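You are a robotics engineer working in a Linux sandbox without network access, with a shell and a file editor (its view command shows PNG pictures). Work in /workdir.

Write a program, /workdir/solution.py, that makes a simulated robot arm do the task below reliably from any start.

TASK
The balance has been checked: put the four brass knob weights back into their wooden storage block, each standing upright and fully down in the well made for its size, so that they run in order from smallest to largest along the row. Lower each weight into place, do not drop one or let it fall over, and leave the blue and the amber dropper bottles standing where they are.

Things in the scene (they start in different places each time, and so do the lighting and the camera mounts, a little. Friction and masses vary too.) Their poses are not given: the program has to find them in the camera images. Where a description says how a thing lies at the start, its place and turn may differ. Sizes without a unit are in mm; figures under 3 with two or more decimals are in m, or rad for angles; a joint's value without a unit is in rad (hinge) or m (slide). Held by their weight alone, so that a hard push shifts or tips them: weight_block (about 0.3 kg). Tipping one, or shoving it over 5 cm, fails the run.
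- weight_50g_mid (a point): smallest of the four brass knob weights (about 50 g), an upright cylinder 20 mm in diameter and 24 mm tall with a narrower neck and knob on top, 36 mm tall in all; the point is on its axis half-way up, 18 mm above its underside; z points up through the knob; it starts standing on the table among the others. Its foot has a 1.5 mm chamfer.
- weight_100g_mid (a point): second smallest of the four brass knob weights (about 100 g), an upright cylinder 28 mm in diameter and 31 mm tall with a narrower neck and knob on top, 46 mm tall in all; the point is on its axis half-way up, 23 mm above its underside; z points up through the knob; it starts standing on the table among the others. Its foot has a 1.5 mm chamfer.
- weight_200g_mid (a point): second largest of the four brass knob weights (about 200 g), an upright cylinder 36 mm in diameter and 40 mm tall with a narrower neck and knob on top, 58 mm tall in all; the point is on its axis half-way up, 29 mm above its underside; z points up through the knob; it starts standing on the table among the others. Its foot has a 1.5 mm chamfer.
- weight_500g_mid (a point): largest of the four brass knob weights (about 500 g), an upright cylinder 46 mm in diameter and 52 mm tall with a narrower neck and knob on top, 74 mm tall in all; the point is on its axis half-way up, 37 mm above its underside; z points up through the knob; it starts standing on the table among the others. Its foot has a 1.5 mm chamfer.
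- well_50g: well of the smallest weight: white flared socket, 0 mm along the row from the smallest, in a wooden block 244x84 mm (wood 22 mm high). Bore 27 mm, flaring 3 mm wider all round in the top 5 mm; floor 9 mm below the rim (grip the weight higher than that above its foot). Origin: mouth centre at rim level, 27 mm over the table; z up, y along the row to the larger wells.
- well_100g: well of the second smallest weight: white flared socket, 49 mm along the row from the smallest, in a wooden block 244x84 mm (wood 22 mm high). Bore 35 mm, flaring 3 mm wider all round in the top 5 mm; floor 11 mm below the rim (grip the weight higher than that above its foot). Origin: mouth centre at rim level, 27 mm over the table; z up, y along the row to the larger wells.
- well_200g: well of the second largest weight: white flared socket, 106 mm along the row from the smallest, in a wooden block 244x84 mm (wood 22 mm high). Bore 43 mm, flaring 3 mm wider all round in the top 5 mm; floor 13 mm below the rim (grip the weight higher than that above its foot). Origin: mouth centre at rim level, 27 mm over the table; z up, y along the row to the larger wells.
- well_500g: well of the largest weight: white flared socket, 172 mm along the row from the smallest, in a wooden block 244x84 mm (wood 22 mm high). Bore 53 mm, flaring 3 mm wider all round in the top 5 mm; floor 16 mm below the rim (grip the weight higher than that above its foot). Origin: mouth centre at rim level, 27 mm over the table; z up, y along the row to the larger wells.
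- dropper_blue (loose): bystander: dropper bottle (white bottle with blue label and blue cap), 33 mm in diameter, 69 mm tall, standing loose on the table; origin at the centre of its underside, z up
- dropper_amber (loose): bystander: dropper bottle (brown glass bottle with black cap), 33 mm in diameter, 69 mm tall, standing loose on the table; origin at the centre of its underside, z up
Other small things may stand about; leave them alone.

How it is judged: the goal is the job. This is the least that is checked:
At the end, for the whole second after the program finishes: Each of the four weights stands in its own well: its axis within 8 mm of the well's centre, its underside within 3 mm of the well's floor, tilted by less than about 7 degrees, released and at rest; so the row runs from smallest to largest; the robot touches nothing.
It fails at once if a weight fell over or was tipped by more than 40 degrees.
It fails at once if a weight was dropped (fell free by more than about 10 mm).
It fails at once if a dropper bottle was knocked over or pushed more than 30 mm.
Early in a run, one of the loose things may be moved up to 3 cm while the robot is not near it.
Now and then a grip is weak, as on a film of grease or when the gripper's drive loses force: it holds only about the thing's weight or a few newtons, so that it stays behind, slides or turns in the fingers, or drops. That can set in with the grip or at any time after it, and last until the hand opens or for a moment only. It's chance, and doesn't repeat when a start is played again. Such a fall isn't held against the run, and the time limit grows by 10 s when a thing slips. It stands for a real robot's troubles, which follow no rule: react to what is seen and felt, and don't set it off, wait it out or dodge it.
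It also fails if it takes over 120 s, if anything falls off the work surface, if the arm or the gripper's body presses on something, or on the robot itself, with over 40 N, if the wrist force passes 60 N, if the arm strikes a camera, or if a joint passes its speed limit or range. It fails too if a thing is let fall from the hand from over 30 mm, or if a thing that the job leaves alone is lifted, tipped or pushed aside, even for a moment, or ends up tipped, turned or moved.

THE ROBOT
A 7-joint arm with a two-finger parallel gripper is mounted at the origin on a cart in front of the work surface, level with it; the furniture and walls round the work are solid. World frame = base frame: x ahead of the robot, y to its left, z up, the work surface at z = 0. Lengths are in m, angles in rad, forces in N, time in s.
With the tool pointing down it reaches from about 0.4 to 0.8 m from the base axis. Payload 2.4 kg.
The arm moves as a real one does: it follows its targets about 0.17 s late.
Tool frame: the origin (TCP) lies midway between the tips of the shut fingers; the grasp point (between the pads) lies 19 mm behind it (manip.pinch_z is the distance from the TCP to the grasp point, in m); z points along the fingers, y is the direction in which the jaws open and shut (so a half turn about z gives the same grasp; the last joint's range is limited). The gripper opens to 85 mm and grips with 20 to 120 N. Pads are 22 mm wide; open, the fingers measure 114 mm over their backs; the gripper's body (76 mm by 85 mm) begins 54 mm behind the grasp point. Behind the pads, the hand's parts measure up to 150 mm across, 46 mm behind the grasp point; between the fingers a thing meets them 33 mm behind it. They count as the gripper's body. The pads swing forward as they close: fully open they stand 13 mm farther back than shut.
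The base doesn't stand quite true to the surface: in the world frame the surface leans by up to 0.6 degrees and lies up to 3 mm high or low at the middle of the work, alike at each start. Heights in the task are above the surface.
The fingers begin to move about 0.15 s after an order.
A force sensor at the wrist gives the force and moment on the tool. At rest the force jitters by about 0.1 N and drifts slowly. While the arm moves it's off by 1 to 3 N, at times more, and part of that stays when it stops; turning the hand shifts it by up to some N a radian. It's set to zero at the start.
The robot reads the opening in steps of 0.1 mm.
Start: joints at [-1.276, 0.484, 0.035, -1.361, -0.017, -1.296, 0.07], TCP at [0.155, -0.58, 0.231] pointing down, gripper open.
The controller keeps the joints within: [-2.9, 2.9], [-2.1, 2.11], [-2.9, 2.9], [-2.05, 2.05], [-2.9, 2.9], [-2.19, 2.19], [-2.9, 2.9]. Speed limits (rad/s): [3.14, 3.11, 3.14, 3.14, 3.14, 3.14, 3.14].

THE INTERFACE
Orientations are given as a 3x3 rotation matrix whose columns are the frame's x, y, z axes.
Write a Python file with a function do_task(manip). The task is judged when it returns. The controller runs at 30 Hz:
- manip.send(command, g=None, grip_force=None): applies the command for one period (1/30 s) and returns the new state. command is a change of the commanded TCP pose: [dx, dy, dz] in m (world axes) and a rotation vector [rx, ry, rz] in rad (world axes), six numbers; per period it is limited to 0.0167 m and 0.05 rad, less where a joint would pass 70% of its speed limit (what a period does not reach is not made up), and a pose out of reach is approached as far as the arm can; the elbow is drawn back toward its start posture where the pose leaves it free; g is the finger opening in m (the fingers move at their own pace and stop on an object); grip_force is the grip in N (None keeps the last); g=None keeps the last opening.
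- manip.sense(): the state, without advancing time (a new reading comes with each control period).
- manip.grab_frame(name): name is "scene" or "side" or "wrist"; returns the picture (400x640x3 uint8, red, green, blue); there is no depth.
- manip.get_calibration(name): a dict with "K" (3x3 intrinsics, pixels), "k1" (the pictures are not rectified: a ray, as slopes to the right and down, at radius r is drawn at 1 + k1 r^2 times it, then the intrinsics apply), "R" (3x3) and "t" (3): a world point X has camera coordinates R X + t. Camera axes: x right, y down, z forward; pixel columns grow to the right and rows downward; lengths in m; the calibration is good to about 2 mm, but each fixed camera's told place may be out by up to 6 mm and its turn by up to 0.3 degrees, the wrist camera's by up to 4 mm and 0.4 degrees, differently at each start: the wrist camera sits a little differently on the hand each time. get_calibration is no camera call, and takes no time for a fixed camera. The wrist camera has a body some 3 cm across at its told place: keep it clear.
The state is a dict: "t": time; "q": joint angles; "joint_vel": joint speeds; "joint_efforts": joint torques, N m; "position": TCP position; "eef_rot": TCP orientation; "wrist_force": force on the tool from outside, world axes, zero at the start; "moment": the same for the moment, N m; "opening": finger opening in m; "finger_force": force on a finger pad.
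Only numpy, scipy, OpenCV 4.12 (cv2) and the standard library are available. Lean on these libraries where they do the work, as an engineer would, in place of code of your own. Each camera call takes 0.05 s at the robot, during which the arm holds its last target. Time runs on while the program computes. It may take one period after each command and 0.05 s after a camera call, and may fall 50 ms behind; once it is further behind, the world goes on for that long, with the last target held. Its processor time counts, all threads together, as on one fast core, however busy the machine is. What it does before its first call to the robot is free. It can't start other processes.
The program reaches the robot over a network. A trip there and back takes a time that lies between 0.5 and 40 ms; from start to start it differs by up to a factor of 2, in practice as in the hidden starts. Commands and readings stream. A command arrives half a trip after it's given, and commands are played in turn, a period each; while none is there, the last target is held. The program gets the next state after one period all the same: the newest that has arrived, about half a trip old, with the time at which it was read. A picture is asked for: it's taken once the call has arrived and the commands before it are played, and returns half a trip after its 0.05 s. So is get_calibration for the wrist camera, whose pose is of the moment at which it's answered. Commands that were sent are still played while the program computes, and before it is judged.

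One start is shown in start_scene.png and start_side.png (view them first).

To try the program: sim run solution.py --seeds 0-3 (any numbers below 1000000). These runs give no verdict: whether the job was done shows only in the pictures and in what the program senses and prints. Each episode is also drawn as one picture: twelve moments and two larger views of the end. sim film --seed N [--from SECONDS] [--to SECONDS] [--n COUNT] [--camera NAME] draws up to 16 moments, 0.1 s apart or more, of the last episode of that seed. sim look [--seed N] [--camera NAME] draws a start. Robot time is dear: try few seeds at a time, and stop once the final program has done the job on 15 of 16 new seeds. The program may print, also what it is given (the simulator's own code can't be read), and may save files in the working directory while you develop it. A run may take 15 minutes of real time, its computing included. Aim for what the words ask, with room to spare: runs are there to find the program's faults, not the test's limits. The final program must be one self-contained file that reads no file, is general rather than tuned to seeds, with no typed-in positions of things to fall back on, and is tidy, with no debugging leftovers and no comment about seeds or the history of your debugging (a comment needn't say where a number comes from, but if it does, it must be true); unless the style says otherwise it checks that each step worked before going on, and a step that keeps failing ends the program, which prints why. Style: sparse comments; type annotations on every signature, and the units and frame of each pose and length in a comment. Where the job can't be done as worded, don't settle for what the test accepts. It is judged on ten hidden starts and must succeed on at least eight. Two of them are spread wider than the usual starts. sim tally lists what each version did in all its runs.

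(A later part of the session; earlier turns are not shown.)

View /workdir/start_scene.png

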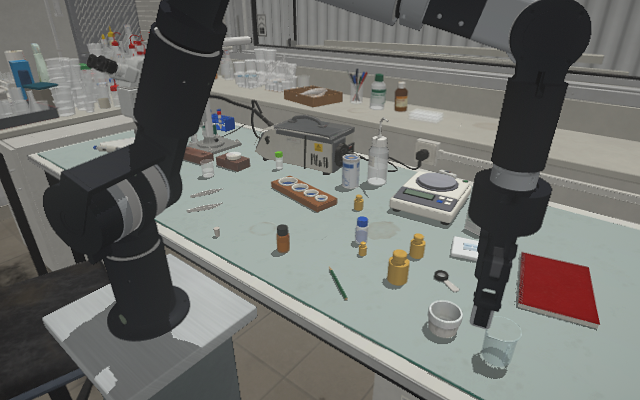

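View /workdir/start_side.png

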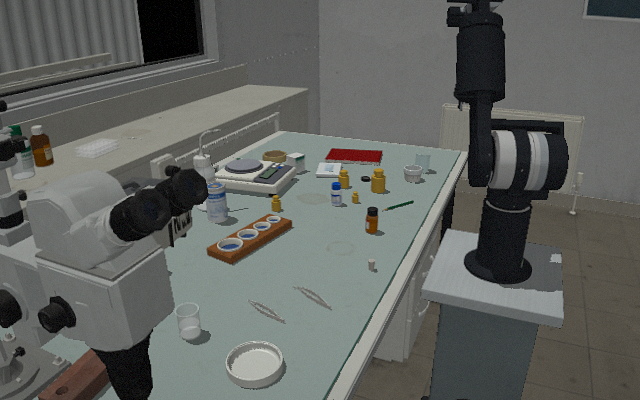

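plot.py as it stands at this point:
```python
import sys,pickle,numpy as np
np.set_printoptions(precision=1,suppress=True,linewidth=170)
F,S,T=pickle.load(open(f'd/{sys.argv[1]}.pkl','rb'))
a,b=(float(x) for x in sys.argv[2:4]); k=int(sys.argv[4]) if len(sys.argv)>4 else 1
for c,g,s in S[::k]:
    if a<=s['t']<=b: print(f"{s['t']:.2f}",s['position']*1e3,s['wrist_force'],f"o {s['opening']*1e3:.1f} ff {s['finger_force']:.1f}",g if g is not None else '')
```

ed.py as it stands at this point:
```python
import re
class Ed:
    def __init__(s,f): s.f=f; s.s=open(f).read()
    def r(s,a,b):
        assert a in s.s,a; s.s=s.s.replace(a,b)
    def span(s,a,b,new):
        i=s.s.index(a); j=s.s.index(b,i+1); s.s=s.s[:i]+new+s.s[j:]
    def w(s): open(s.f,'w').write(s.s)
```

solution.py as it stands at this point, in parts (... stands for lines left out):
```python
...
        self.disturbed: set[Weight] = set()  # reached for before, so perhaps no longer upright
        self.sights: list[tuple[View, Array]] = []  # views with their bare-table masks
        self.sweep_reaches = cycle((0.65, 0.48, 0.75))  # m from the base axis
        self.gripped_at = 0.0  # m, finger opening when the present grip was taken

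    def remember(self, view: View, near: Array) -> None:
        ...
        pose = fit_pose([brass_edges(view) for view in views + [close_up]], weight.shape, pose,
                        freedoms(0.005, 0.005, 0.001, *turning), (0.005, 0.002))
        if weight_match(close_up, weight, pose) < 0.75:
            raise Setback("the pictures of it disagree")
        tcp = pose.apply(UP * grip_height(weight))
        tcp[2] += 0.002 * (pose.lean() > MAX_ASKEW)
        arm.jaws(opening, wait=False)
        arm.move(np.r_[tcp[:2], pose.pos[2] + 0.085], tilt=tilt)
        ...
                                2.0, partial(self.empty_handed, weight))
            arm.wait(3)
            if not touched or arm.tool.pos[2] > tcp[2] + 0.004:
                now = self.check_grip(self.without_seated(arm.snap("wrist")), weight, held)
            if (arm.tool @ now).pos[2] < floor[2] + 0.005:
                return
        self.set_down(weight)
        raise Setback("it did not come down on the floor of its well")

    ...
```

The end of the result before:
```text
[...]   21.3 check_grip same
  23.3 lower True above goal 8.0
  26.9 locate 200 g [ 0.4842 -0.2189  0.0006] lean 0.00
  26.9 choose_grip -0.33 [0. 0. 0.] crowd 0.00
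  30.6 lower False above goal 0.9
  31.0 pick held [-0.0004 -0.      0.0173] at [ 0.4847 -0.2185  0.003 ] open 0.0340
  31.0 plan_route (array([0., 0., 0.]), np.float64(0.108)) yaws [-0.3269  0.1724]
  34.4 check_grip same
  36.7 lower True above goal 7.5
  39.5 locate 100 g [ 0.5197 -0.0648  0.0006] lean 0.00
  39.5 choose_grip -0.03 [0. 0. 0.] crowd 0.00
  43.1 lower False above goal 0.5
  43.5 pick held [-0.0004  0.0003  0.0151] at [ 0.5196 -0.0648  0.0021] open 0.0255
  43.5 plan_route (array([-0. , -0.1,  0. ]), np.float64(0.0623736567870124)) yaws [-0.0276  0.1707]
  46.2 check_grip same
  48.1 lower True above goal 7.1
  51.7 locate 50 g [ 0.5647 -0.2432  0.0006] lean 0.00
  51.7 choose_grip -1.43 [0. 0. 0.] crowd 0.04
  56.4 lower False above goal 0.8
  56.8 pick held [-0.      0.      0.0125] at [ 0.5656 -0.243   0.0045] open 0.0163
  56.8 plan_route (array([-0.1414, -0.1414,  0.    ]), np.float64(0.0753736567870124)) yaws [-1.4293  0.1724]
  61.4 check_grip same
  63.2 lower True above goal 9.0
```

```bash
cd /workdir; python3 plot.py rf9a0 29.8 31.2 5; python3 - <<'E'
from ed import Ed
e=Ed('act.py')
e.r('''        self.gripped_at = 0.0''','''        self.height_error = 0.0  # m by which weights look higher than they are felt to be
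        self.gripped_at = 0.0''')
e.r('''of it disagree")
''','''of it disagree")
        pose = replace(pose, pos=pose.pos - UP * self.height_error)
''')
e.r('''                now = self.check_grip(self.without_seated(arm.snap("wrist")), weight, held)
''','''                now = self.check_grip(self.without_seated(arm.snap("wrist")), weight, held)
            elif now is held and not self.slipping():
                self.height_error += 0.6 * (arm.tool.pos[2] - tcp[2])
''')
e.w()
E
sh mk.sh; awk 'length>100{print FILENAME": "FNR}' solution.py; python3 -m pyflakes solution.py; cat solution.py | sed -n '1,420p'
```

```bash
cd /workdir; sleep 3; sed -n '421,$p' solution.py
```

```text
29.92 [ 613.9 -133.9   27.6] [2.2 5.8 6.9] o 44.3 ff 62.0 
30.08 [ 613.9 -133.9   27.4] [ 2.4  4.9 -0.3] o 45.4 ff 17.3 
30.25 [ 612.8 -133.6   29.2] [ 2.1  5.8 -1.2] o 45.4 ff 16.2 
30.42 [ 612.8 -133.6   29.6] [ 1.1  6.4 -0.1] o 45.4 ff 16.0 
30.58 [ 614.2 -134.    27.6] [2.4 6.1 2.1] o 45.4 ff 17.4 
30.75 [ 614.8 -134.1   23.7] [1.8 6.2 2. ] o 45.4 ff 19.9 
30.92 [ 614.3 -134.    19.6] [3.1 5.6 1.6] o 45.6 ff 17.1 
31.08 [ 613.5 -133.8   17. ] [2.8 6.1 1.5] o 45.6 ff 17.1 
solution.py: 370
solution.py: 639
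solution.py: 864
solution.py: 894
"""Put four brass knob weights into their wells in the storage block.

Lengths are in m, angles in rad, forces in N and times in s. Points and poses
are in the world (base) frame unless a comment names another frame.
"""
from dataclasses import dataclass, replace
from functools import cached_property, partial
from itertools import cycle, product
from typing import Any, Callable, Optional, Sequence

import cv2
import numpy as np
from scipy import ndimage
from scipy.optimize import least_squares
from scipy.spatial.transform import Rotation

cv2.setNumThreads(1)

Array = np.ndarray
UP = np.array([0.0, 0.0, 1.0])
RIM_Z = 0.027  # m, socket rims above the table
WOOD_Z = 0.022  # m, top of the wood above the table
BLOCK_SIZE = np.array([0.244, 0.084])  # m, along and across the row
ROW_MIDDLE = 0.0925  # m along the row, from the smallest well to the block's middle
SOCKET_WALL = 0.006  # m, from the bore to the socket's outside
MASK_SHRINK = 0.0002  # m by which a colour mask falls short of a thing's edge

RATE = 30  # control periods per second
NO_TILT = np.zeros(3)
TRAVEL_Z = 0.14  # m, TCP height for moves with an empty hand
HOVER_Z = 0.11  # m, TCP height for the last look before a grip
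WRIST_TURN = 2.4  # rad, largest yaw from the arm's own heading
FULL_OPENING = 0.085  # m
RELEASE_GAP = 0.014  # m, opening beyond a weight's diameter when letting go
GRIP_FORCE = 60.0  # N
CAREFUL = 0.022  # m/s, descent where something may be in the way
HAND_TILT = 0.8  # rad, most the hand leans to right a fallen weight
MAX_ASKEW = 0.25  # rad, most a weight may sit askew in the fingers to go into its well
TOOL_LENGTH = 0.39  # m, from the wrist's centre to the TCP
ATTEMPTS = 6


def unit_circle(count: int) -> Array:
    angles = np.arange(count) * 2 * np.pi / count
    return np.c_[np.cos(angles), np.sin(angles)]


def cylinder(radius: float, low: float, high: float) -> Array:
    """Points on both end circles of a cylinder about the z axis (m, own frame)."""
    ring = radius * unit_circle(32)
    return np.vstack([np.c_[ring, np.full(len(ring), z)] for z in (low, high)])


def turn(rotvec: Sequence[float]) -> Array:
    return cv2.Rodrigues(np.array(rotvec, float))[0]


def heading(yaw: float) -> Array:
    return np.array([np.cos(yaw), np.sin(yaw), 0.0])


def bearing(vector: Array) -> float:
    return float(np.arctan2(vector[1], vector[0]))


@dataclass(frozen=True)
class Shape:
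    """Convex point sets (m, own frame): the parts, and what covers them from above."""
    parts: Sequence[Array]
    covers: Sequence[Array] = ()


@dataclass(frozen=True)
class Weight:
    name: str
    mass: float  # kg
    radius: float  # m
    shoulder: float  # m above its underside
    height: float  # m above its underside
    well_along: float  # m along the row from the smallest well
    well_radius: float  # m
    well_depth: float  # m below the rim

    @cached_property
    def shape(self) -> Shape:
        """Body, neck and knob (m; origin in the middle of the underside, z up)."""
        r, chamfer = self.radius - MASK_SHRINK, 0.0015
        neck_top = (self.shoulder + self.height) / 2
        body = np.vstack([cylinder(r, chamfer, self.shoulder - chamfer / 2),
                          cylinder(r - chamfer, 0.0, self.shoulder)])
        return Shape([body, cylinder(0.5 * r, self.shoulder, neck_top),
                      cylinder(0.68 * r, neck_top, self.height - 2 * chamfer)])


WEIGHTS = (
    Weight("500 g", 0.5, 0.023, 0.052, 0.074, 0.172, 0.0265, 0.016),
    Weight("200 g", 0.2, 0.018, 0.040, 0.058, 0.106, 0.0215, 0.013),
    Weight("100 g", 0.1, 0.014, 0.031, 0.046, 0.049, 0.0175, 0.011),
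    Weight("50 g", 0.05, 0.010, 0.024, 0.036, 0.0, 0.0135, 0.009),
)
# m, block frame: origin on the table under its middle, x along the row to the larger wells
SOCKETS = [cylinder(w.well_radius + SOCKET_WALL, WOOD_Z, RIM_Z)
           + [w.well_along - ROW_MIDDLE, 0, 0] for w in WEIGHTS]
WOOD = np.array([[*(BLOCK_SIZE / 2 - 3 * MASK_SHRINK) * [x, y], z]
                 for x in (-1, 1) for y in (-1, 1) for z in (0.0, WOOD_Z)])
BLOCK = Shape([WOOD], SOCKETS)


@dataclass(frozen=True)
class Pose:
    pos: Array  # m, in the parent frame
    rot: Array  # columns are the axes in the parent frame

    def apply(self, points: Array) -> Array:
        return points @ self.rot.T + self.pos

    def inverse(self) -> "Pose":
        return Pose(-self.pos @ self.rot, self.rot.T)

    def __matmul__(self, other: "Pose") -> "Pose":
        return Pose(self.apply(other.pos), self.rot @ other.rot)

    def lean(self) -> float:
        return float(np.arccos(np.clip(self.rot[2, 2], -1, 1)))

    def lean_axis(self) -> Array:
        """The horizontal axis about which z has turned away from upright."""
        return heading(bearing(self.rot[:, 2]) + np.pi / 2)


def well_floor(block: Pose, weight: Weight) -> Array:
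    return block.apply(np.array([weight.well_along - ROW_MIDDLE, 0, RIM_Z - weight.well_depth]))


# ---------------------------------------------------------------- vision

@dataclass(frozen=True)
class View:
    """A picture as colour masks, with the camera that took it."""
    camera: Pose
    K: Array
    k1: float
    rgb: Array
    brass: Array
    wood: Array
    hidden: Array  # black things such as the fingers, and weights already put away
    put_away: Array

    def slopes(self, pixels: Array) -> Array:
        pixels = np.asarray(pixels, float).reshape(-1, 1, 2)
        if not len(pixels):
            return np.empty((0, 2))
        return cv2.undistortPoints(pixels, self.K, np.array([self.k1, 0, 0, 0]))[:, 0]

    def project(self, points: Array) -> Array:
        local = self.camera.inverse().apply(points)
        slopes = np.clip(local[:, :2] / np.maximum(local[:, 2:], 1e-6), -1.2, 1.2)
        slopes *= 1 + self.k1 * (slopes ** 2).sum(1, keepdims=True)
        return slopes * np.diag(self.K)[:2] + self.K[:2, 2]

    def on_plane(self, pixels: Array, z: float) -> Array:
        slopes = self.slopes(pixels)
        rays = np.c_[slopes, np.ones(len(slopes))] @ self.camera.rot.T
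        return self.camera.pos + rays * (z - self.camera.pos[2]) / rays[:, 2:]

    def outline(self, mask: Array, hidden: Array) -> Array:
        """Ray slopes along a mask's border, except next to what may hide it."""
        clear = ~grow(hidden, 2)
        across = np.argwhere((mask[:, 1:] != mask[:, :-1]) & clear[:, 1:]) + [0, 0.5]
        down = np.argwhere((mask[1:] != mask[:-1]) & clear[1:]) + [0.5, 0]
        return self.slopes(np.vstack([across, down])[:, ::-1])


def grow(mask: Array, pixels: int) -> Array:
    kernel = cv2.getStructuringElement(cv2.MORPH_ELLIPSE, (2 * pixels + 1,) * 2)
    return cv2.dilate(mask.astype(np.uint8), kernel) > 0


def make_view(rgb: Array, calibration: dict, split: Optional[int]) -> View:
    """Brass is yellower than the hue split, wood redder; with no split both take all warm hues."""
    haze = max(float(np.percentile(rgb[::4, ::4].mean(2), 3)) - 8, 0.0)
    rgb = cv2.subtract(rgb, (haze, haze, haze, 0))
    hsv = cv2.cvtColor(rgb, cv2.COLOR_RGB2HSV)

    def band(low: tuple[int, int, int], high: tuple[int, int, int]) -> Array:
        return cv2.medianBlur(cv2.inRange(hsv, low, high), 3) > 0

    def warm_from(hue: int) -> Array:
        return band((hue, 70, 26), (36, 255, 255))

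    brass = wood = warm_from(4)
    black = band((0, 0, 0), (180, 255, 38)) & ~wood
    if split is not None:
        brass = grow(~grow(~warm_from(split + 1), 1), 1)
        wood = wood & ~brass
    camera = Pose(np.array(calibration["t"]), np.array(calibration["R"])).inverse()
    return View(camera, np.array(calibration["K"]), calibration["k1"], rgb,
                brass, wood, black, np.zeros_like(black))


def outline_gap(view: View, slopes: Array, shape: Shape, pose: Pose) -> Array:
    """Signed distance (pixels) of rays from the visible silhouette of a shape."""
    in_camera = view.camera.inverse() @ pose

    def gap(points: Array) -> Array:
        local = in_camera.apply(points)
        flat = local[:, :2] / local[:, 2:]
        hull = flat[cv2.convexHull(flat.astype(np.float32), returnPoints=False)[:, 0]]
        normals = (np.roll(hull, -1, axis=0) - hull)[:, ::-1] * [1, -1]
        normals /= np.linalg.norm(normals, axis=1, keepdims=True)
        return (slopes @ normals.T - (hull * normals).sum(1)).max(1)

    outside = np.min([gap(part) for part in shape.parts], axis=0)
    return np.max([outside] + [-gap(cover) for cover in shape.covers], axis=0) * view.K[0, 0]


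def near_outline(view: View, slopes: Array, shape: Shape, pose: Pose, gate: float) -> Array:
    """An even sample of the rays that pass within gate (m) of the silhouette."""
    limit = gate * view.K[0, 0] / np.linalg.norm(view.camera.pos - pose.pos)
    near = slopes[np.abs(outline_gap(view, slopes, shape, pose)) < limit]
    return near[np.random.default_rng(0).permutation(len(near))[:140]]


def fit_pose(edges: list[tuple[View, Array]], shape: Shape, guess: Pose,
             freedom: Array, gates: Sequence[float]) -> Pose:
    """Fit a solid to outlines. Each row of freedom is a likely departure from the
    guess: a shift (m) and a turn (rad) about the solid's origin, in world axes."""
    def posed(x: Array) -> Pose:
        change = x @ freedom
        return Pose(guess.pos + change[:3], turn(change[3:]) @ guess.rot)

    def residuals(x: Array) -> Array:
        pose = posed(x)
        return np.concatenate([outline_gap(v, s, shape, pose) for v, s in near] + [x])

    x = np.zeros(len(freedom))
    for gate in gates:
        near = [(v, near_outline(v, s, shape, posed(x), gate)) for v, s in edges]
        x = least_squares(residuals, x, loss="soft_l1", f_scale=0.7, ftol=1e-3, max_nfev=15).x
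    return posed(x)


def freedoms(*spreads: float) -> Array:
    """Independent spreads in x, y, z (m) and about x, y, z (rad); zero is held fixed."""
    return np.diag(spreads)[np.nonzero(spreads)]


def wood_edges(view: View) -> tuple[View, Array]:
    return view, view.outline(view.wood, view.hidden | view.brass & ~view.wood)


def block_match(view: View, block: Pose) -> float:
    """Overlap (0 to 1) of the wood in the picture with the wood that should be visible."""
    whole = silhouette(view, BLOCK, block)
    expected = whole & ~silhouette(view, Shape(SOCKETS), block)
    border = grow(expected, 1) & grow(~expected, 1)
    judged = grow(whole, 14) & ~border & ~grow(view.hidden | view.brass & ~view.wood, 4)
    return float((expected & view.wood)[judged].sum()
                 / max((expected | view.wood)[judged].sum(), 2000))


def find_block(view: View) -> tuple[float, Optional[Pose]]:
    found = [(0.0, None)]
    contours, _ = cv2.findContours(view.wood.astype(np.uint8), cv2.RETR_EXTERNAL,
                                   cv2.CHAIN_APPROX_SIMPLE)
    for contour in contours:
        corners = cv2.boxPoints(cv2.minAreaRect(
            view.on_plane(contour, WOOD_Z)[:, :2].astype(np.float32)))
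        sides = sorted(np.diff(corners[:3], axis=0), key=np.linalg.norm, reverse=True)
        if np.abs(np.linalg.norm(sides, axis=1) - BLOCK_SIZE).max() > 0.05:
            continue
        for row in (sides[0], -sides[0]):
            guess = Pose(np.r_[corners.mean(0), 0.0], turn(UP * bearing(row)))
            block = fit_pose([wood_edges(view)], BLOCK, guess,
                             freedoms(0.02, 0.02, 0, 0, 0, 0.1), (0.02, 0.008, 0.004))
            found.append((block_match(view, block), block))
    return max(found, key=lambda item: item[0])


def calibrate(views: list[View], guess: Pose) -> tuple[Pose, Pose, float]:
    """Fit the block and the wrist camera's true pose (in its told frame) together;
    also returns the misfit in pixels."""
    spread = np.array([[0.01, 0.01, 0.01], [0.008, 0.008, 0.05],  # block: m, rad
                       [0.003, 0.003, 0.003], [0.005, 0.005, 0.012]])  # camera: m, rad
    sockets = Shape(SOCKETS)

    def unpack(x: Array) -> tuple[Pose, Pose]:
        shift, twist, offset, aim = x.reshape(4, 3) * spread
        return Pose(guess.pos + shift, turn(twist) @ guess.rot), Pose(offset, turn(aim))

    def residuals(x: Array) -> Array:
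        block, mount = unpack(x)
        return np.concatenate([outline_gap(replace(v, camera=v.camera @ mount), s, sockets, block)
                               for v, s in near] + [x])

    near = []
    for view, slopes in map(wood_edges, views):
        alone = fit_pose([(view, slopes)], BLOCK, guess,
                         freedoms(0.01, 0.01, 0.005, 0, 0, 0.05), (0.015, 0.006, 0.003))
        if block_match(view, alone) > 0.8:
            near.append((view, near_outline(view, slopes, sockets, alone, 0.002)))
    fit = least_squares(residuals, np.zeros(12), loss="soft_l1", ftol=1e-4, max_nfev=20)
    return *unpack(fit.x), np.abs(fit.fun).mean() if len(near) > 2 else np.inf


def silhouette(view: View, shape: Shape, pose: Pose) -> Array:
    canvas = np.zeros(view.brass.shape, np.uint8)
    for part in shape.parts:
        hull = cv2.convexHull(np.rint(16 * view.project(pose.apply(part))).astype(np.int32))
        cv2.fillConvexPoly(canvas, hull, 1, shift=4)
    return canvas > 0


def brass_edges(view: View) -> tuple[View, Array]:
    return view, view.outline(view.brass, view.hidden)


def weight_match(view: View, weight: Weight, pose: Pose) -> float:
    """1 when the silhouette is all brass and nothing just round it is."""
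    shape = silhouette(view, weight.shape, pose)
    inside = ~grow(~shape, 1) & ~view.put_away
    around = grow(shape, 3) & ~grow(shape, 1) & ~view.put_away
    if inside.sum() < 30 or not around.any():
        return 0.0
    return float(view.brass[inside].mean() - view.brass[around].mean())


def brass_spots(view: View) -> list[tuple[Array, float]]:
    """Centre and radius (pixels) of the widest places in the brass mask."""
    depth = cv2.distanceTransform(view.brass.astype(np.uint8), cv2.DIST_L2, 5)
    spots = []
    while depth.max() > 4:
        _, radius, _, centre = cv2.minMaxLoc(depth)
        spots.append((np.array(centre, float), radius))
        cv2.circle(depth, centre, int(2 * radius), 0, -1)
    return spots


def find_standing(view: View, weight: Weight, table_z: float) -> tuple[float, Optional[Pose]]:
    found = [(0.0, None)]
    edges = [brass_edges(view)]
    for centre, radius in brass_spots(view):
        middle = view.on_plane(centre, table_z + weight.shoulder / 2)[0]
        size = radius * view.camera.inverse().apply(middle)[2] / view.K[0, 0]
        if 0.7 < size / weight.radius < 1.3:
            pose = fit_pose(edges, weight.shape, Pose(np.r_[middle[:2], table_z], np.eye(3)),
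                            freedoms(0.01, 0.01, 0, 0, 0, 0), (0.012, 0.004))
            pixels = view.project(pose.apply(np.vstack(weight.shape.parts)))
            in_frame = ((pixels > 0) & (pixels < view.brass.shape[::-1])).all(1).mean()
            found.append((weight_match(view, weight, pose) * in_frame, pose))
    return max(found, key=lambda item: item[0])


def find_any_way_up(views: Sequence[View], weight: Weight) -> tuple[float, Optional[Pose]]:
    """Find, in two views, a weight that may lean, lie or rest on the block."""
    found = [(0.0, None)]
    edges = [brass_edges(view) for view in views]
    first, second = views
    others = np.array([centre for centre, _ in brass_spots(second)]).reshape(-1, 2)
    tilts = np.vstack([np.zeros((1, 2)), 0.6 * unit_circle(4), np.pi / 2 * unit_circle(8)])
    for centre, radius in brass_spots(first) if len(others) else ():
        ray = np.vstack([first.on_plane(centre, z) for z in np.arange(0.005, 0.07, 0.003)])
        miss = np.linalg.norm(second.project(ray)[:, None] - others, axis=2).min(1)
        middle = ray[miss.argmin()]
        size = radius * first.camera.inverse().apply(middle)[2] / first.K[0, 0]
        if miss.min() > radius or not 0.75 < size / weight.radius < 1.25:
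            continue
        for tilt in tilts:
            rot = turn([*tilt, 0])
            pose = fit_pose(edges, weight.shape, Pose(middle - rot[:, 2] * weight.shoulder / 2, rot),
                            freedoms(0.01, 0.01, 0.01, 0.3, 0.3, 0.3), (0.015, 0.004))
            found.append((min(weight_match(view, weight, pose) for view in views), pose))
    return max(found, key=lambda item: item[0])


def bare_table(view: View, near: Array) -> Array:
    """Pixels with the tint that prevails on the table round a point, lit or shaded."""
    log = np.log(cv2.GaussianBlur(view.rgb.astype(np.float32), (0, 0), 1.0) + 4)
    green = log[..., 1] - (log[..., 0] + log[..., 2]) / 2
    warm = log[..., 0] - log[..., 2]
    patch = silhouette(view, Shape([cylinder(0.15, 0, 0)]), Pose(near * [1, 1, 0], np.eye(3)))
    patch &= ~(view.hidden | view.brass | view.wood)
    if not patch.any():
        return patch
    table = ((np.abs(green - np.median(green[patch])) < 0.027)
             & (np.abs(warm - np.median(warm[patch])) < 0.14) & ~view.hidden)
    return ~grow(cv2.medianBlur(table.astype(np.uint8), 5) == 0, 3)


def seen_through(points: Array, sights: list[tuple[View, Array]]) -> Array:
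    """Which points are empty because some camera sees bare table behind them."""
    empty = np.zeros(len(points), bool)
    for view, table in sights:
        empty |= ndimage.map_coordinates(table, view.project(points).T[::-1], order=0)
    return empty


# ---------------------------------------------------------------- clearance

def hand_rot(yaw: float, tilt: Array = NO_TILT) -> Array:
    """Tool pointing down with its x axis at yaw, then turned by tilt (world rotation vector)."""
    return turn(tilt) @ turn(UP * yaw) @ np.diag([1.0, -1.0, -1.0])


def hand_boxes(opening: float) -> Array:
    """The hand as boxes (m, tool frame): centre x, half x, half y, start behind the TCP."""
    half = opening / 2
    return np.array([[0, 0.012, half + 0.015, 0.0],
                     [0, 0.020, half + 0.030, 0.033],
                     [0, 0.020, 0.075, 0.055],
                     [0, 0.040, 0.045, 0.072],
                     [0.07, 0.032, 0.022, 0.120],
                     [0, 0.060, 0.060, 0.150]])


def side_gaps(local: Array, boxes: Array) -> Array:
    """Distance (m), across the fingers' length, from each point (tool frame) to each box."""
    return np.hypot(np.maximum(np.abs(local[:, :1] - boxes[:, 0]) - boxes[:, 1], 0),
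                    np.maximum(np.abs(local[:, 1:2]) - boxes[:, 2], 0))
```

```text

def crowding(tops: Array, opening: float, tool: Pose) -> float:
    """A cost that grows steeply as obstacle tops (m) come within 3 cm of the hand."""
    boxes = hand_boxes(opening)
    local = tool.inverse().apply(tops)
    local = local[np.abs(local[:, :2]).max(1) < 0.14]
    in_the_way = 0.005 - local[:, 2:] > boxes[:, 3]
    closeness = np.maximum(1 - side_gaps(local, boxes) / 0.03, 0) * in_the_way
    return float((closeness.max(1) ** 3).sum())


def along(knots: Array, shares: Array) -> Array:
    """Points of the quadratic Bezier curve with three given knots."""
    s = shares[:, None]
    return (1 - s) ** 2 * knots[0] + 2 * s * (1 - s) * knots[1] + s ** 2 * knots[2]


def plan_route(tops: Array, boxes: Array, start: Array, goal: Array,
               yaws: tuple[float, float]) -> tuple[Array, float]:
    """Bow (m) and TCP height (m) of a short route that passes beside things, not over them."""
    shares = np.linspace(0, 1, 32)
    bows = np.vstack([np.zeros((1, 2))] + [r * unit_circle(8) for r in (0.1, 0.2, 0.3)])
    routes = []
    for bow in np.c_[bows, np.zeros(len(bows))]:
        path = along(np.array([start, (start + goal) / 2 + bow, goal]), shares)
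        reach = np.linalg.norm(path[:, :2], axis=1)
        ends = reach[[0, -1]]
        if reach.min() < min(0.42, *ends) and bow.any() or reach.max() > max(0.76, *ends):
            continue
        height = goal[2]
        for point, yaw in zip(path, np.interp(shares, [0, 1], yaws)):
            close = tops[np.abs(tops[:, :2] - point[:2]).max(1) < 0.12]
            below = side_gaps((close - point) @ hand_rot(yaw), boxes) < 0.014
            height = (close[:, 2:] + 0.012 - boxes[:, 3])[below].max(initial=height)
        length = np.linalg.norm(np.diff(path, axis=0), axis=1).sum()
        routes.append((length + 6 * height + 0.1 * np.linalg.norm(bow), bow, height))
    return min(routes, key=lambda route: route[0])[1:]


# ---------------------------------------------------------------- motion

class Setback(Exception):
    """A step did not work."""


class Arm:
    def __init__(self, manip: Any) -> None:
        self.manip = manip
        self.state = manip.sense()
        self.pos = self.state["position"].copy()  # m, the TCP's target
        self.rot = self.state["eef_rot"].copy()
        self.yaw = bearing(self.rot[:, 0])
        self.tilt = NO_TILT
        self.mount = Pose(np.zeros(3), np.eye(3))  # true wrist camera in its told frame
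        self.hue_split: Optional[int] = None

    @property
    def tool(self) -> Pose:
        return Pose(self.state["position"], self.state["eef_rot"])

    def step(self, pos: Array, rot: Array, trim: Array = np.zeros(6)) -> None:
        """Command a TCP pose for one period; trim (m, rad) offsets the arm's standing error."""
        twist = Rotation.from_matrix(rot @ self.rot.T).as_rotvec()
        self.state = self.manip.send(np.r_[pos - self.pos, twist] + trim)
        self.pos, self.rot = pos, rot

    def error(self) -> Array:
        """Shift (m) and turn (rad) from the TCP to its target."""
        twist = Rotation.from_matrix(self.rot @ self.tool.rot.T).as_rotvec()
        return np.r_[self.pos - self.tool.pos, twist]

    def wait(self, periods: int) -> None:
        for _ in range(periods):
            self.step(self.pos, self.rot)

    def move(self, pos: Array, yaw: Optional[float] = None, tilt: Optional[Array] = None,
             speed: float = 0.42, bow: Array = np.zeros(3),
             stop: Optional[Callable[[], bool]] = None) -> bool:
        """Move smoothly at up to speed (m/s); False if stop() cut the move short."""
        start = np.r_[self.yaw, self.tilt]
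        change = np.r_[self.yaw if yaw is None else yaw,
                       self.tilt if tilt is None else tilt] - start
        knots = np.array([self.pos, (self.pos + pos) / 2 + bow, pos])
        length = 2 * np.linalg.norm(np.diff(knots, axis=0), axis=1).max()
        cruise = int(max(length / speed, np.linalg.norm(change) / 1.3) * RATE) + 1
        pace = np.convolve(np.ones(cruise), np.hanning(14)[1:-1])
        shares = np.cumsum(pace) / pace.sum()
        for share, point in zip(shares, along(knots, shares)):
            if stop and stop():
                return False
            angles = start + share * change
            self.yaw, self.tilt = angles[0], angles[1:]
            self.step(point, hand_rot(self.yaw, self.tilt))
        return True

    def rise(self, z: float) -> None:
        if self.pos[2] < z - 0.001:
            self.move(np.r_[self.pos[:2], z], speed=0.3)

    def settle(self) -> None:
        self.wait(5)
        for _ in range(20):
            if np.abs(self.state["joint_vel"]).max() < 0.015:
                break
            self.wait(1)

    def home_in(self) -> bool:
        """Take out the arm's standing error; False if the target stays out of reach."""
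        for _ in range(3):
            self.settle()
            error = self.error()
            periods = int(np.abs(error / np.repeat([0.003, 0.015], 3)).max()) + 1
            for _ in range(periods):
                self.step(self.pos, self.rot, error / periods)
            if periods == 1:
                return True
        return False

    def jaws(self, opening: float, wait: bool = True) -> None:
        self.state = self.manip.send(np.zeros(6), opening, GRIP_FORCE)
        if wait:
            self.wait(7)
            for _ in range(15):
                before = self.state["opening"]
                self.wait(2)
                if abs(self.state["opening"] - before) < 0.0002:
                    break

    def force(self) -> Array:
        readings = []
        for _ in range(3):
            self.wait(1)
            readings.append(self.state["wrist_force"])
        return np.mean(readings, axis=0)

    def lower(self, z: float, speed: Callable[[float], float], limit: float,
              stop: Optional[Callable[[], bool]] = None) -> bool:
        """Go straight down to TCP height z (m) at speed(height left) (m/s); True, and
        stopped there, if something pushes back with limit (N) on the way."""
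        rest = self.force()[2]
        pace, idle = 0.0, 0
        while idle < 6:
            touched = self.state["wrist_force"][2] - rest > limit
            if touched or stop and stop():
                self.step(np.r_[self.pos[:2], min(self.tool.pos[2], self.pos[2] + 0.016)], self.rot)
                return touched
            pace = min(pace + 0.015, speed(self.pos[2] - z))
            idle += self.pos[2] <= z
            self.step(np.r_[self.pos[:2], max(z, self.pos[2] - pace / RATE)], self.rot,
                      0.06 * self.error() * [1, 1, 0, 0, 0, 0])
        return False

    def snap(self, name: str) -> View:
        rgb = self.manip.grab_frame(name)
        view = make_view(rgb, self.manip.get_calibration(name), self.hue_split)
        return replace(view, camera=view.camera @ self.mount) if name == "wrist" else view

    def look_at(self, point: Array, yaw: float, distance: float, tilt: Array = NO_TILT) -> View:
        """Take a wrist picture of a point (m), with the TCP distance (m) short of it."""
        pos = point - hand_rot(yaw, tilt) @ [0.04, 0, distance]
        reach = np.linalg.norm(pos[:2])
        pos[:2] *= np.clip(reach, 0.38, 0.74) / reach
        self.rise(TRAVEL_Z)
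        self.move(pos, yaw, tilt)
        self.settle()
        return self.snap("wrist")


# ---------------------------------------------------------------- the job

def grip_height(weight: Weight) -> float:
    """TCP above the weight's underside (m): tips clear of the rim, palm clear of the knob."""
    return max(weight.well_depth + 0.004, weight.height - 0.046)


class Job:
    def __init__(self, manip: Any) -> None:
        self.arm = Arm(manip)
        self.block: Optional[Pose] = None
        self.last_seen: dict[Weight, Array] = {}  # m, mid-underside
        self.seated: list[Weight] = []
        self.disturbed: set[Weight] = set()  # reached for before, so perhaps no longer upright
        self.sights: list[tuple[View, Array]] = []  # views with their bare-table masks
        self.sweep_reaches = cycle((0.65, 0.48, 0.75))  # m from the base axis
        self.height_error = 0.0  # m by which weights look higher than they are felt to be
        self.gripped_at = 0.0  # m, finger opening when the present grip was taken

    def remember(self, view: View, near: Array) -> None:
        self.sights.append((view, bare_table(view, near)))

    def without_seated(self, view: View) -> View:
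        """Blank out the weights already put away, lest they merge with the one sought."""
        mask = view.put_away.copy()
        for weight in self.seated:
            mask |= silhouette(view, replace(weight, radius=weight.well_radius + 0.001).shape,
                               Pose(well_floor(self.block, weight), np.eye(3)))
        mask = grow(mask, 2)
        return replace(view, brass=view.brass & ~mask, hidden=view.hidden | mask, put_away=mask)

    def sweep(self) -> list[View]:
        """Wrist pictures of the table within reach, from a new distance each time."""
        reach = next(self.sweep_reaches)
        return [self.arm.look_at(reach * heading(angle), angle / 2, 0.32) for angle in (-0.3, 0.2)]

    def note_weights(self, views: list[View], weights: Sequence[Weight]) -> None:
        for weight in weights:
            match, pose = max((find_standing(v, weight, self.block.pos[2]) for v in views),
                              key=lambda item: item[0])
            if match > 0.4:
                self.last_seen[weight] = pose.pos

    def learn_colours(self, views: list[View]) -> int:
        """The hue halfway between the wood's and the brass's in this light."""
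        wood, brass = [], []
        for view in views:
            hue = cv2.cvtColor(view.rgb, cv2.COLOR_RGB2HSV)[..., 0]
            wood.extend(hue[silhouette(view, BLOCK, self.block) & view.wood])
            for weight, foot in self.last_seen.items():
                brass.extend(hue[silhouette(view, weight.shape, Pose(foot, np.eye(3))) & view.brass])
        if not brass:
            raise Setback("no weight was found")
        return int((np.percentile(wood, 70) + np.percentile(brass, 20) - 0.5) / 2)

    def survey(self) -> None:
        """Find the block and the weights, and calibrate the wrist camera on the block."""
        arm = self.arm
        arm.hue_split = None
        views = self.sweep()
        match, self.block = max(map(find_block, views), key=lambda item: item[0])
        if match < 0.7:
            raise Setback("the storage block was not found")
        self.note_weights(views, WEIGHTS)
        arm.hue_split = self.learn_colours(views)
        outward = bearing(self.block.pos)
        for side in (1, -1):
            tilt = -0.3 * side * heading(outward)
            views.append(arm.look_at(self.block.pos, outward + 0.9 * side, 0.2, tilt))
        # A view from well to one side tells the camera's roll from the block's yaw.
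        aside = self.block.pos + 0.16 * heading(outward - np.pi / 2)
        views.append(arm.look_at(aside, outward - 0.4, 0.24))
        _, latest = max(map(find_block, views[-3:]), key=lambda item: item[0])
        for stale in range(3):
            self.block, correction, misfit = calibrate(views[stale:], latest or self.block)
            if misfit < 0.45:
                break
        else:
            raise Setback("the pictures of the block disagree")
        arm.mount = arm.mount @ correction
        for view in views:
            self.remember(replace(view, camera=view.camera @ correction),
                          view.on_plane(view.K[:2, 2], 0)[0])

    def track_block(self, view: View) -> bool:
        """Follow the block, should it have shifted; False if the picture cannot tell."""
        def refit(shift: Array, gates: Sequence[float]) -> tuple[float, Pose]:
            guess = Pose(self.block.pos + np.r_[shift, 0], self.block.rot)
            pose = fit_pose(edges, BLOCK, guess, freedoms(0.005, 0.005, 0, 0, 0, 0.01), gates)
            plausible = np.linalg.norm(pose.pos - self.block.pos) < 0.04
            return block_match(view, pose) * plausible, pose

        edges = [wood_edges(view)]
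        fits = [refit(np.zeros(2), (0.005, 0.002))]
        if fits[0][0] < 0.92:
            fits += [refit(shift, (0.02, 0.006, 0.002)) for shift in 0.02 * unit_circle(6)]
        match, block = max(fits, key=lambda item: item[0])
        if match > 0.85:
            self.block = block
        return match > 0.85

    def obstacles(self, weight: Weight, pose: Pose, fresh: int) -> Array:
        """Tops (m) of all that may stand round a weight and on its way to the block.
        Loose things can have moved, so their heights are judged on fresh sights only."""
        ends = np.array([pose.pos, self.block.pos])[:, :2]
        axes = [np.arange(a - 0.25, b + 0.25, 0.008) for a, b in zip(ends.min(0), ends.max(0))]
        cells = np.stack(np.meshgrid(*axes, [0.0]), -1).reshape(-1, 3)
        in_block = np.abs(self.block.inverse().apply(cells)[:, :2]) - BLOCK_SIZE / 2
        known = [cells[in_block.max(1) < 0] + UP * RIM_Z]
        known += [well_floor(self.block, w) + cylinder(r, z, z)[:32:2] for w in self.seated
                  for r, z in ((w.radius, w.shoulder), (0.7 * w.radius, w.height))]
        axis = pose.apply(np.outer(np.linspace(0, weight.height, 4), UP))
        from_weight = np.linalg.norm((cells[:, None] - axis)[..., :2], axis=2).min(1)
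        cells = cells[(in_block.max(1) > 0.012) & (from_weight > weight.radius + 0.012)]
        standing = np.arange(len(cells))
        for z in np.arange(0.008, 0.24, 0.012):
            sights = self.sights[-fresh:] if z < 0.075 else self.sights
            points = np.c_[cells[standing, :2], np.full(len(standing), z)]
            standing = standing[~seen_through(points, sights)]
            cells[standing, 2] = z + 0.008
        return np.vstack(known + [cells[cells[:, 2] > 0]])

    def hand_cost(self, tops: Array, opening: float, tcp: Array, yaw: float,
                  tilt: Array = NO_TILT) -> float:
        """How crowded and awkward a hand pose is (lengths in m, yaw and tilt in rad)."""
        tool = Pose(tcp, hand_rot(yaw, tilt))
        wrist = tool.apply(-TOOL_LENGTH * UP)
        twist = abs(yaw - bearing(tcp))
        if twist > WRIST_TURN or tilt.any() and not 0.46 < np.linalg.norm(wrist[:2]) < 0.76:
            return np.inf
        return crowding(tops, opening, tool) + 0.1 * (twist + abs(yaw - self.arm.yaw))

    def choose_grip(self, pose: Pose, tops: Array, opening: float,
                    tcp: Array) -> tuple[float, Array]:
        """Yaw and tilt (rad) of the hand at tcp (m); it follows a weight's lean where it can."""
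        lean = pose.lean()
        if lean < 0.1:
            yaws = self.arm.yaw + 0.1 * np.arange(-32, 33)
            return min(yaws, key=partial(self.hand_cost, tops, opening, tcp)), NO_TILT

        def cost(grip: tuple[float, Array]) -> float:
            askew = lean - np.linalg.norm(grip[1])
            regrips = int(askew > MAX_ASKEW) + int(askew > HAND_TILT + 0.15)
            return self.hand_cost(columns, opening, tcp, *grip) + 15 * regrips + 10 * askew

        columns = np.vstack([tops, tops * [1, 1, 0.5]])
        yaws = bearing(pose.rot[:, 2]) + np.pi * np.arange(-1, 2, 1 if lean > MAX_ASKEW else 0.1)
        tilts = np.outer(np.linspace(0, min(lean, HAND_TILT), 7), pose.lean_axis())
        return min(product(yaws, tilts), key=cost)

    def over_block(self, point: Array, margin: float) -> bool:
        return bool((np.abs(self.block.inverse().apply(point)[:2]) < BLOCK_SIZE / 2 + margin).all())

    def in_well(self, weight: Weight, pose: Pose) -> bool:
        offset = pose.pos - well_floor(self.block, weight)
        return np.linalg.norm(offset[:2]) < 0.005 and offset[2] < 0.004 and pose.lean() < 0.1

    def locate(self, weight: Weight) -> tuple[list[View], Pose]:
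        """Look closely at a weight: once if it stands on the table, else from two sides."""
        arm = self.arm
        if weight not in self.last_seen:
            self.note_weights([self.without_seated(view) for view in self.sweep()], [weight])
        if weight not in self.last_seen:
            raise Setback("it is nowhere to be seen")
        spot = self.last_seen.pop(weight) * [1, 1, 0]
        outward = bearing(spot)
        yaw = np.clip(arm.yaw, outward - 0.8, outward + 0.8)
        views = [self.without_seated(arm.look_at(spot, yaw, 0.19))]
        match, pose = find_standing(views[0], weight, self.block.pos[2])
        if match < 0.88 or weight in self.disturbed or self.over_block(pose.pos, 0.0):
            tilt = np.copysign(0.35, yaw - outward) * heading(outward)
            views.append(self.without_seated(arm.look_at(spot, outward, 0.19, tilt)))
            match, pose = find_any_way_up(views, weight)
        if match < 0.75:
            raise Setback("it is not where it was last seen")
        self.last_seen[weight] = pose.pos
        return views, pose

    def by_body(self, weight: Weight) -> bool:
        return 1.5 * weight.radius < self.arm.state["opening"] < 2 * weight.radius + 0.003

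    def empty_handed(self, weight: Weight) -> bool:
        return self.arm.state["opening"] < 0.5 * weight.radius

    def slipping(self) -> bool:
        state = self.arm.state
        return (state["finger_force"] < GRIP_FORCE / 3
                or state["opening"] < self.gripped_at - 0.0015)

    def pick(self, weight: Weight, views: list[View], pose: Pose, tops: Array) -> Pose:
        """Grip a weight by its body; returns its pose in the tool frame."""
        arm = self.arm
        opening = 2 * weight.radius + 0.02
        tcp = pose.apply(UP * grip_height(weight))
        yaw, tilt = self.choose_grip(pose, tops, opening, tcp)
        arm.move(np.r_[tcp[:2], HOVER_Z + max(pose.pos[2], 0)], yaw, NO_TILT)
        if not arm.home_in():
            raise Setback("it is out of reach")
        close_up = self.without_seated(arm.snap("wrist"))
        turning = [0.05 * (len(views) > 1)] * 3
        pose = fit_pose([brass_edges(view) for view in views + [close_up]], weight.shape, pose,
                        freedoms(0.005, 0.005, 0.001, *turning), (0.005, 0.002))
        if weight_match(close_up, weight, pose) < 0.75:
            raise Setback("the pictures of it disagree")
        pose = replace(pose, pos=pose.pos - UP * self.height_error)
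        tcp = pose.apply(UP * grip_height(weight))
        tcp[2] += 0.002 * (pose.lean() > MAX_ASKEW)
        arm.jaws(opening, wait=False)
        arm.move(np.r_[tcp[:2], pose.pos[2] + 0.085], tilt=tilt)
        if tilt.any() and not arm.home_in():
            raise Setback("the hand cannot lean far enough for it")
        slowest = CAREFUL if tilt.any() or self.over_block(tcp, 0.02) else 0.09
        speed = partial(np.interp, xp=[0, 0.015, 0.03], fp=[CAREFUL, slowest, 0.09])
        if arm.lower(tcp[2], speed, 6.0):
            raise Setback("the fingers met something on the way down")
        arm.jaws(0.0)
        if not self.by_body(weight):
            raise Setback("the fingers did not close on it")
        self.gripped_at = arm.state["opening"]
        return arm.tool.inverse() @ pose

    def check_grip(self, view: View, weight: Weight, held: Pose) -> Pose:
        """See whether the weight has slid or turned in the fingers (poses in the tool frame)."""
        tool = self.arm.tool
        self.last_seen[weight] = tool.pos
        if self.empty_handed(weight):
            raise Setback("it slipped from the fingers")
        edges = brass_edges(view)
        before = tool @ held
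        _, y, z = tool.rot.T

        def support(pose: Pose) -> int:
            return int((np.abs(outline_gap(*edges, weight.shape, pose)) < 2.5).sum())

        def refit(slide: float) -> Pose:
            guess = Pose(before.pos + slide * z, before.rot)
            swing = np.r_[np.cross(y, guess.pos - tool.pos + 0.006 * z), y]
            freedom = np.array([np.r_[0.005 * z, 0, 0, 0], 0.02 * swing])
            return fit_pose([edges], weight.shape, guess, freedom, (0.005, 0.002))

        after = max(map(refit, np.linspace(0, weight.height - held.pos[2], 4)), key=support)
        return tool.inverse() @ after if support(after) > 1.5 * support(before) + 10 else held

    def set_down(self, weight: Weight) -> None:
        """Lower what is still in the fingers until it meets whatever lies below."""
        arm = self.arm
        lowest = self.block.pos[2] + weight.radius - 0.004
        self.last_seen[weight] = arm.pos
        for _ in range(2):
            by_body = self.by_body(weight)
            may_touch = (weight.shoulder if by_body else weight.height) + 0.005 - lowest
            speed = partial(np.interp, xp=[may_touch, may_touch + 0.012], fp=[CAREFUL, 0.1])

            def changed() -> bool:
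                return self.empty_handed(weight) or self.by_body(weight) != by_body

            if arm.lower(lowest, speed, 7.0, changed) or not changed():
                return
            arm.wait(4)

    def turn_up(self, weight: Weight, held: Pose, tops: Array) -> None:
        """Stand a fallen weight on a clear spot or, if the hand would have to lean
        too far for that, lay it there crosswise for a better grip."""
        arm = self.arm

        def cost(spot: Array) -> float:
            outward = bearing(spot)
            tools = [Pose(spot, hand_rot(outward + side * np.pi / 2, lean * heading(outward)))
                     for lean in (-HAND_TILT, 0, HAND_TILT)]
            return (sum(crowding(columns, FULL_OPENING, tool) for tool in tools)
                    + 10 * np.linalg.norm(spot - arm.pos))

        side = np.copysign(1, arm.yaw - bearing(arm.pos))
        columns = np.vstack([tops, tops * [1, 1, 0.5]])
        spot = min((reach * heading(bearing(arm.pos) + swing) + 0.012 * UP
                    for reach in np.arange(0.44, 0.67, 0.03) for swing in np.arange(-0.3, 0.31, 0.06)),
                   key=cost)
        yaw = bearing(spot) + side * np.pi / 2
        hanging = Pose(spot, hand_rot(yaw)) @ held
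        can_stand = hanging.lean() < HAND_TILT + 0.2
        arm.rise(TRAVEL_Z)
        arm.move(np.r_[spot[:2], TRAVEL_Z], yaw, -hanging.lean() * hanging.lean_axis() * can_stand)
        self.set_down(weight)

    def carry(self, weight: Weight, held: Pose, tops: Array) -> None:
        """Bring the weight over its well; if the grip gives way, put it down again."""
        arm = self.arm
        hang = weight.shoulder  # m below the TCP, should it slide to the fingertips
        floor = well_floor(self.block, weight)
        goal = floor + UP * (weight.well_depth + hang + 0.004)
        yaws = bearing(self.block.rot[:, 0]) + np.pi * np.arange(-1, 2)
        tall = tops[tops[:, 2] > 0.1]
        yaw = min(yaws, key=partial(self.hand_cost, tall, FULL_OPENING, floor + UP * held.pos[2]))
        boxes = np.vstack([hand_boxes(2 * weight.radius),
                           [0, weight.radius, weight.radius, 0.008 - hang]])
        bow, goal[2] = plan_route(tops, boxes, arm.pos, goal, (arm.yaw, yaw))
        goal[2] = max(goal[2], arm.pos[2] + 0.025)
        arrived = (arm.move(np.r_[arm.pos[:2], goal[2]], speed=0.12, stop=self.slipping)
                   and (not arm.tilt.any() or arm.move(arm.pos, tilt=NO_TILT, stop=self.slipping))
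                   and arm.move(goal, yaw, speed=0.3, bow=bow, stop=self.slipping))
        if arrived:
            return
        beneath = np.linalg.norm((tops - arm.pos)[:, :2], axis=1) < weight.radius + 0.005
        landing = Pose(np.r_[arm.pos[:2], held.pos[2]], arm.rot)
        at_start = np.linalg.norm((arm.pos - self.last_seen[weight])[:2]) < 0.012
        if at_start or not beneath.any() and crowding(tops, 2 * weight.radius + RELEASE_GAP, landing) < 3:
            self.set_down(weight)
            raise Setback("the grip gave way")
        self.last_seen[weight] = arm.pos
        bow, goal[2] = plan_route(tops, boxes, arm.pos, goal, (arm.yaw, yaw))
        goal[2] += weight.height - weight.shoulder
        lost = partial(self.empty_handed, weight)
        if not (arm.move(np.r_[arm.pos[:2], goal[2]], speed=0.08, stop=lost)
                and arm.move(goal, yaw, NO_TILT, speed=0.15, bow=bow, stop=lost)):
            self.last_seen[weight] = arm.pos
            raise Setback("it slipped from the fingers")

    def insert(self, weight: Weight, held: Pose) -> None:
        """Lower the weight into its well until it is felt to stand on the floor."""
        arm = self.arm
        hover = arm.pos[2]
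        for attempt in range(3):
            arm.rise(hover + 0.03 * attempt)
            in_place = arm.home_in()
            view = self.without_seated(arm.snap("wrist"))
            now = self.check_grip(view, weight, held)
            if not (in_place and self.track_block(view)):
                continue
            hanging = Pose(arm.pos, hand_rot(arm.yaw)) @ now
            tilt = -np.clip(hanging.lean() - 0.05, 0, MAX_ASKEW) * hanging.lean_axis()
            floor = well_floor(self.block, weight)
            tcp = floor - hand_rot(arm.yaw, tilt) @ now.pos
            arm.move(np.r_[tcp[:2], arm.pos[2]], tilt=tilt, speed=0.1)
            speed = partial(np.interp, fp=[0.009, CAREFUL, CAREFUL, 0.09],
                            xp=[0.008, 0.011, weight.well_depth + 0.005, weight.well_depth + 0.02])
            touched = arm.lower(min(tcp[2], floor[2] + held.pos[2]) - 0.006,
                                speed if now is held and not self.slipping() else lambda _: CAREFUL,
                                2.0, partial(self.empty_handed, weight))
            arm.wait(3)
            if not touched or arm.tool.pos[2] > tcp[2] + 0.004:
                now = self.check_grip(self.without_seated(arm.snap("wrist")), weight, held)
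            elif now is held and not self.slipping():
                self.height_error += 0.6 * (arm.tool.pos[2] - tcp[2])
            if (arm.tool @ now).pos[2] < floor[2] + 0.005:
                return
        self.set_down(weight)
        raise Setback("it did not come down on the floor of its well")

    def release(self, weight: Weight) -> None:
        arm = self.arm
        if arm.state["opening"] < 2 * weight.radius + RELEASE_GAP:
            arm.jaws(2 * weight.radius + RELEASE_GAP)
        arm.rise(TRAVEL_Z)
        arm.jaws(FULL_OPENING, wait=False)

    def seen_in_well(self, view: View, weight: Weight) -> bool:
        pose = fit_pose([brass_edges(view)], weight.shape,
                        Pose(well_floor(self.block, weight), np.eye(3)),
                        freedoms(0.004, 0.004, 0, 0, 0, 0), (0.006, 0.003))
        return weight_match(view, weight, pose) > 0.85 and self.in_well(weight, pose)

    def put_away(self, weight: Weight) -> None:
        arm = self.arm
        views, pose = self.locate(weight)
        if not self.in_well(weight, pose):
            self.disturbed.add(weight)
            fresh = views + [arm.snap("scene"), arm.snap("side")]
            for view in fresh:
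                self.remember(view, pose.pos)
            tops = self.obstacles(weight, pose, len(fresh))
            try:
                held = self.pick(weight, views, pose, tops)
                if np.pi - held.lean() > MAX_ASKEW + 0.05:
                    self.turn_up(weight, held, tops)
                    raise Setback("it had fallen over and needs a new grip")
                self.carry(weight, held, tops)
                self.insert(weight, held)
            except Setback:
                self.release(weight)
                raise
            self.release(weight)
            arm.settle()
            if not self.seen_in_well(self.without_seated(arm.snap("wrist")), weight):
                raise Setback("it is not seen standing in its well")
        self.seated.append(weight)

    def inspect(self) -> list[Weight]:
        """Look at the row from its side; returns the weights not standing in their wells."""
        yaws = bearing(self.block.rot[:, 1]) + np.pi * np.arange(-1, 2)
        yaw = yaws[np.abs(yaws - (self.arm.yaw + bearing(self.block.pos)) / 2).argmin()]
        view = self.arm.look_at(self.block.pos + 0.06 * heading(yaw), yaw, 0.17)
        self.track_block(view)
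        self.seated = [weight for weight in self.seated if self.seen_in_well(view, weight)]
        return [weight for weight in WEIGHTS if weight not in self.seated]


def persist(label: str, step: Callable[[], None]) -> bool:
    for _ in range(ATTEMPTS):
        try:
            step()
            return True
        except Setback as setback:
            print(f"{label}: {setback}")
    print(f"Stopping: {label} failed {ATTEMPTS} times.")
    return False


def do_task(manip: Any) -> None:
    job = Job(manip)
    if not persist("survey", job.survey):
        return
    remaining = WEIGHTS
    for _ in range(2):
        for weight in remaining:
            if not persist(f"{weight.name} weight", partial(job.put_away, weight)):
                return
        remaining = job.inspect()
        if not remaining:
            print("All four weights stand in their wells.")
            return
    print("Stopping: not seen in their wells:", ", ".join(weight.name for weight in remaining))
```

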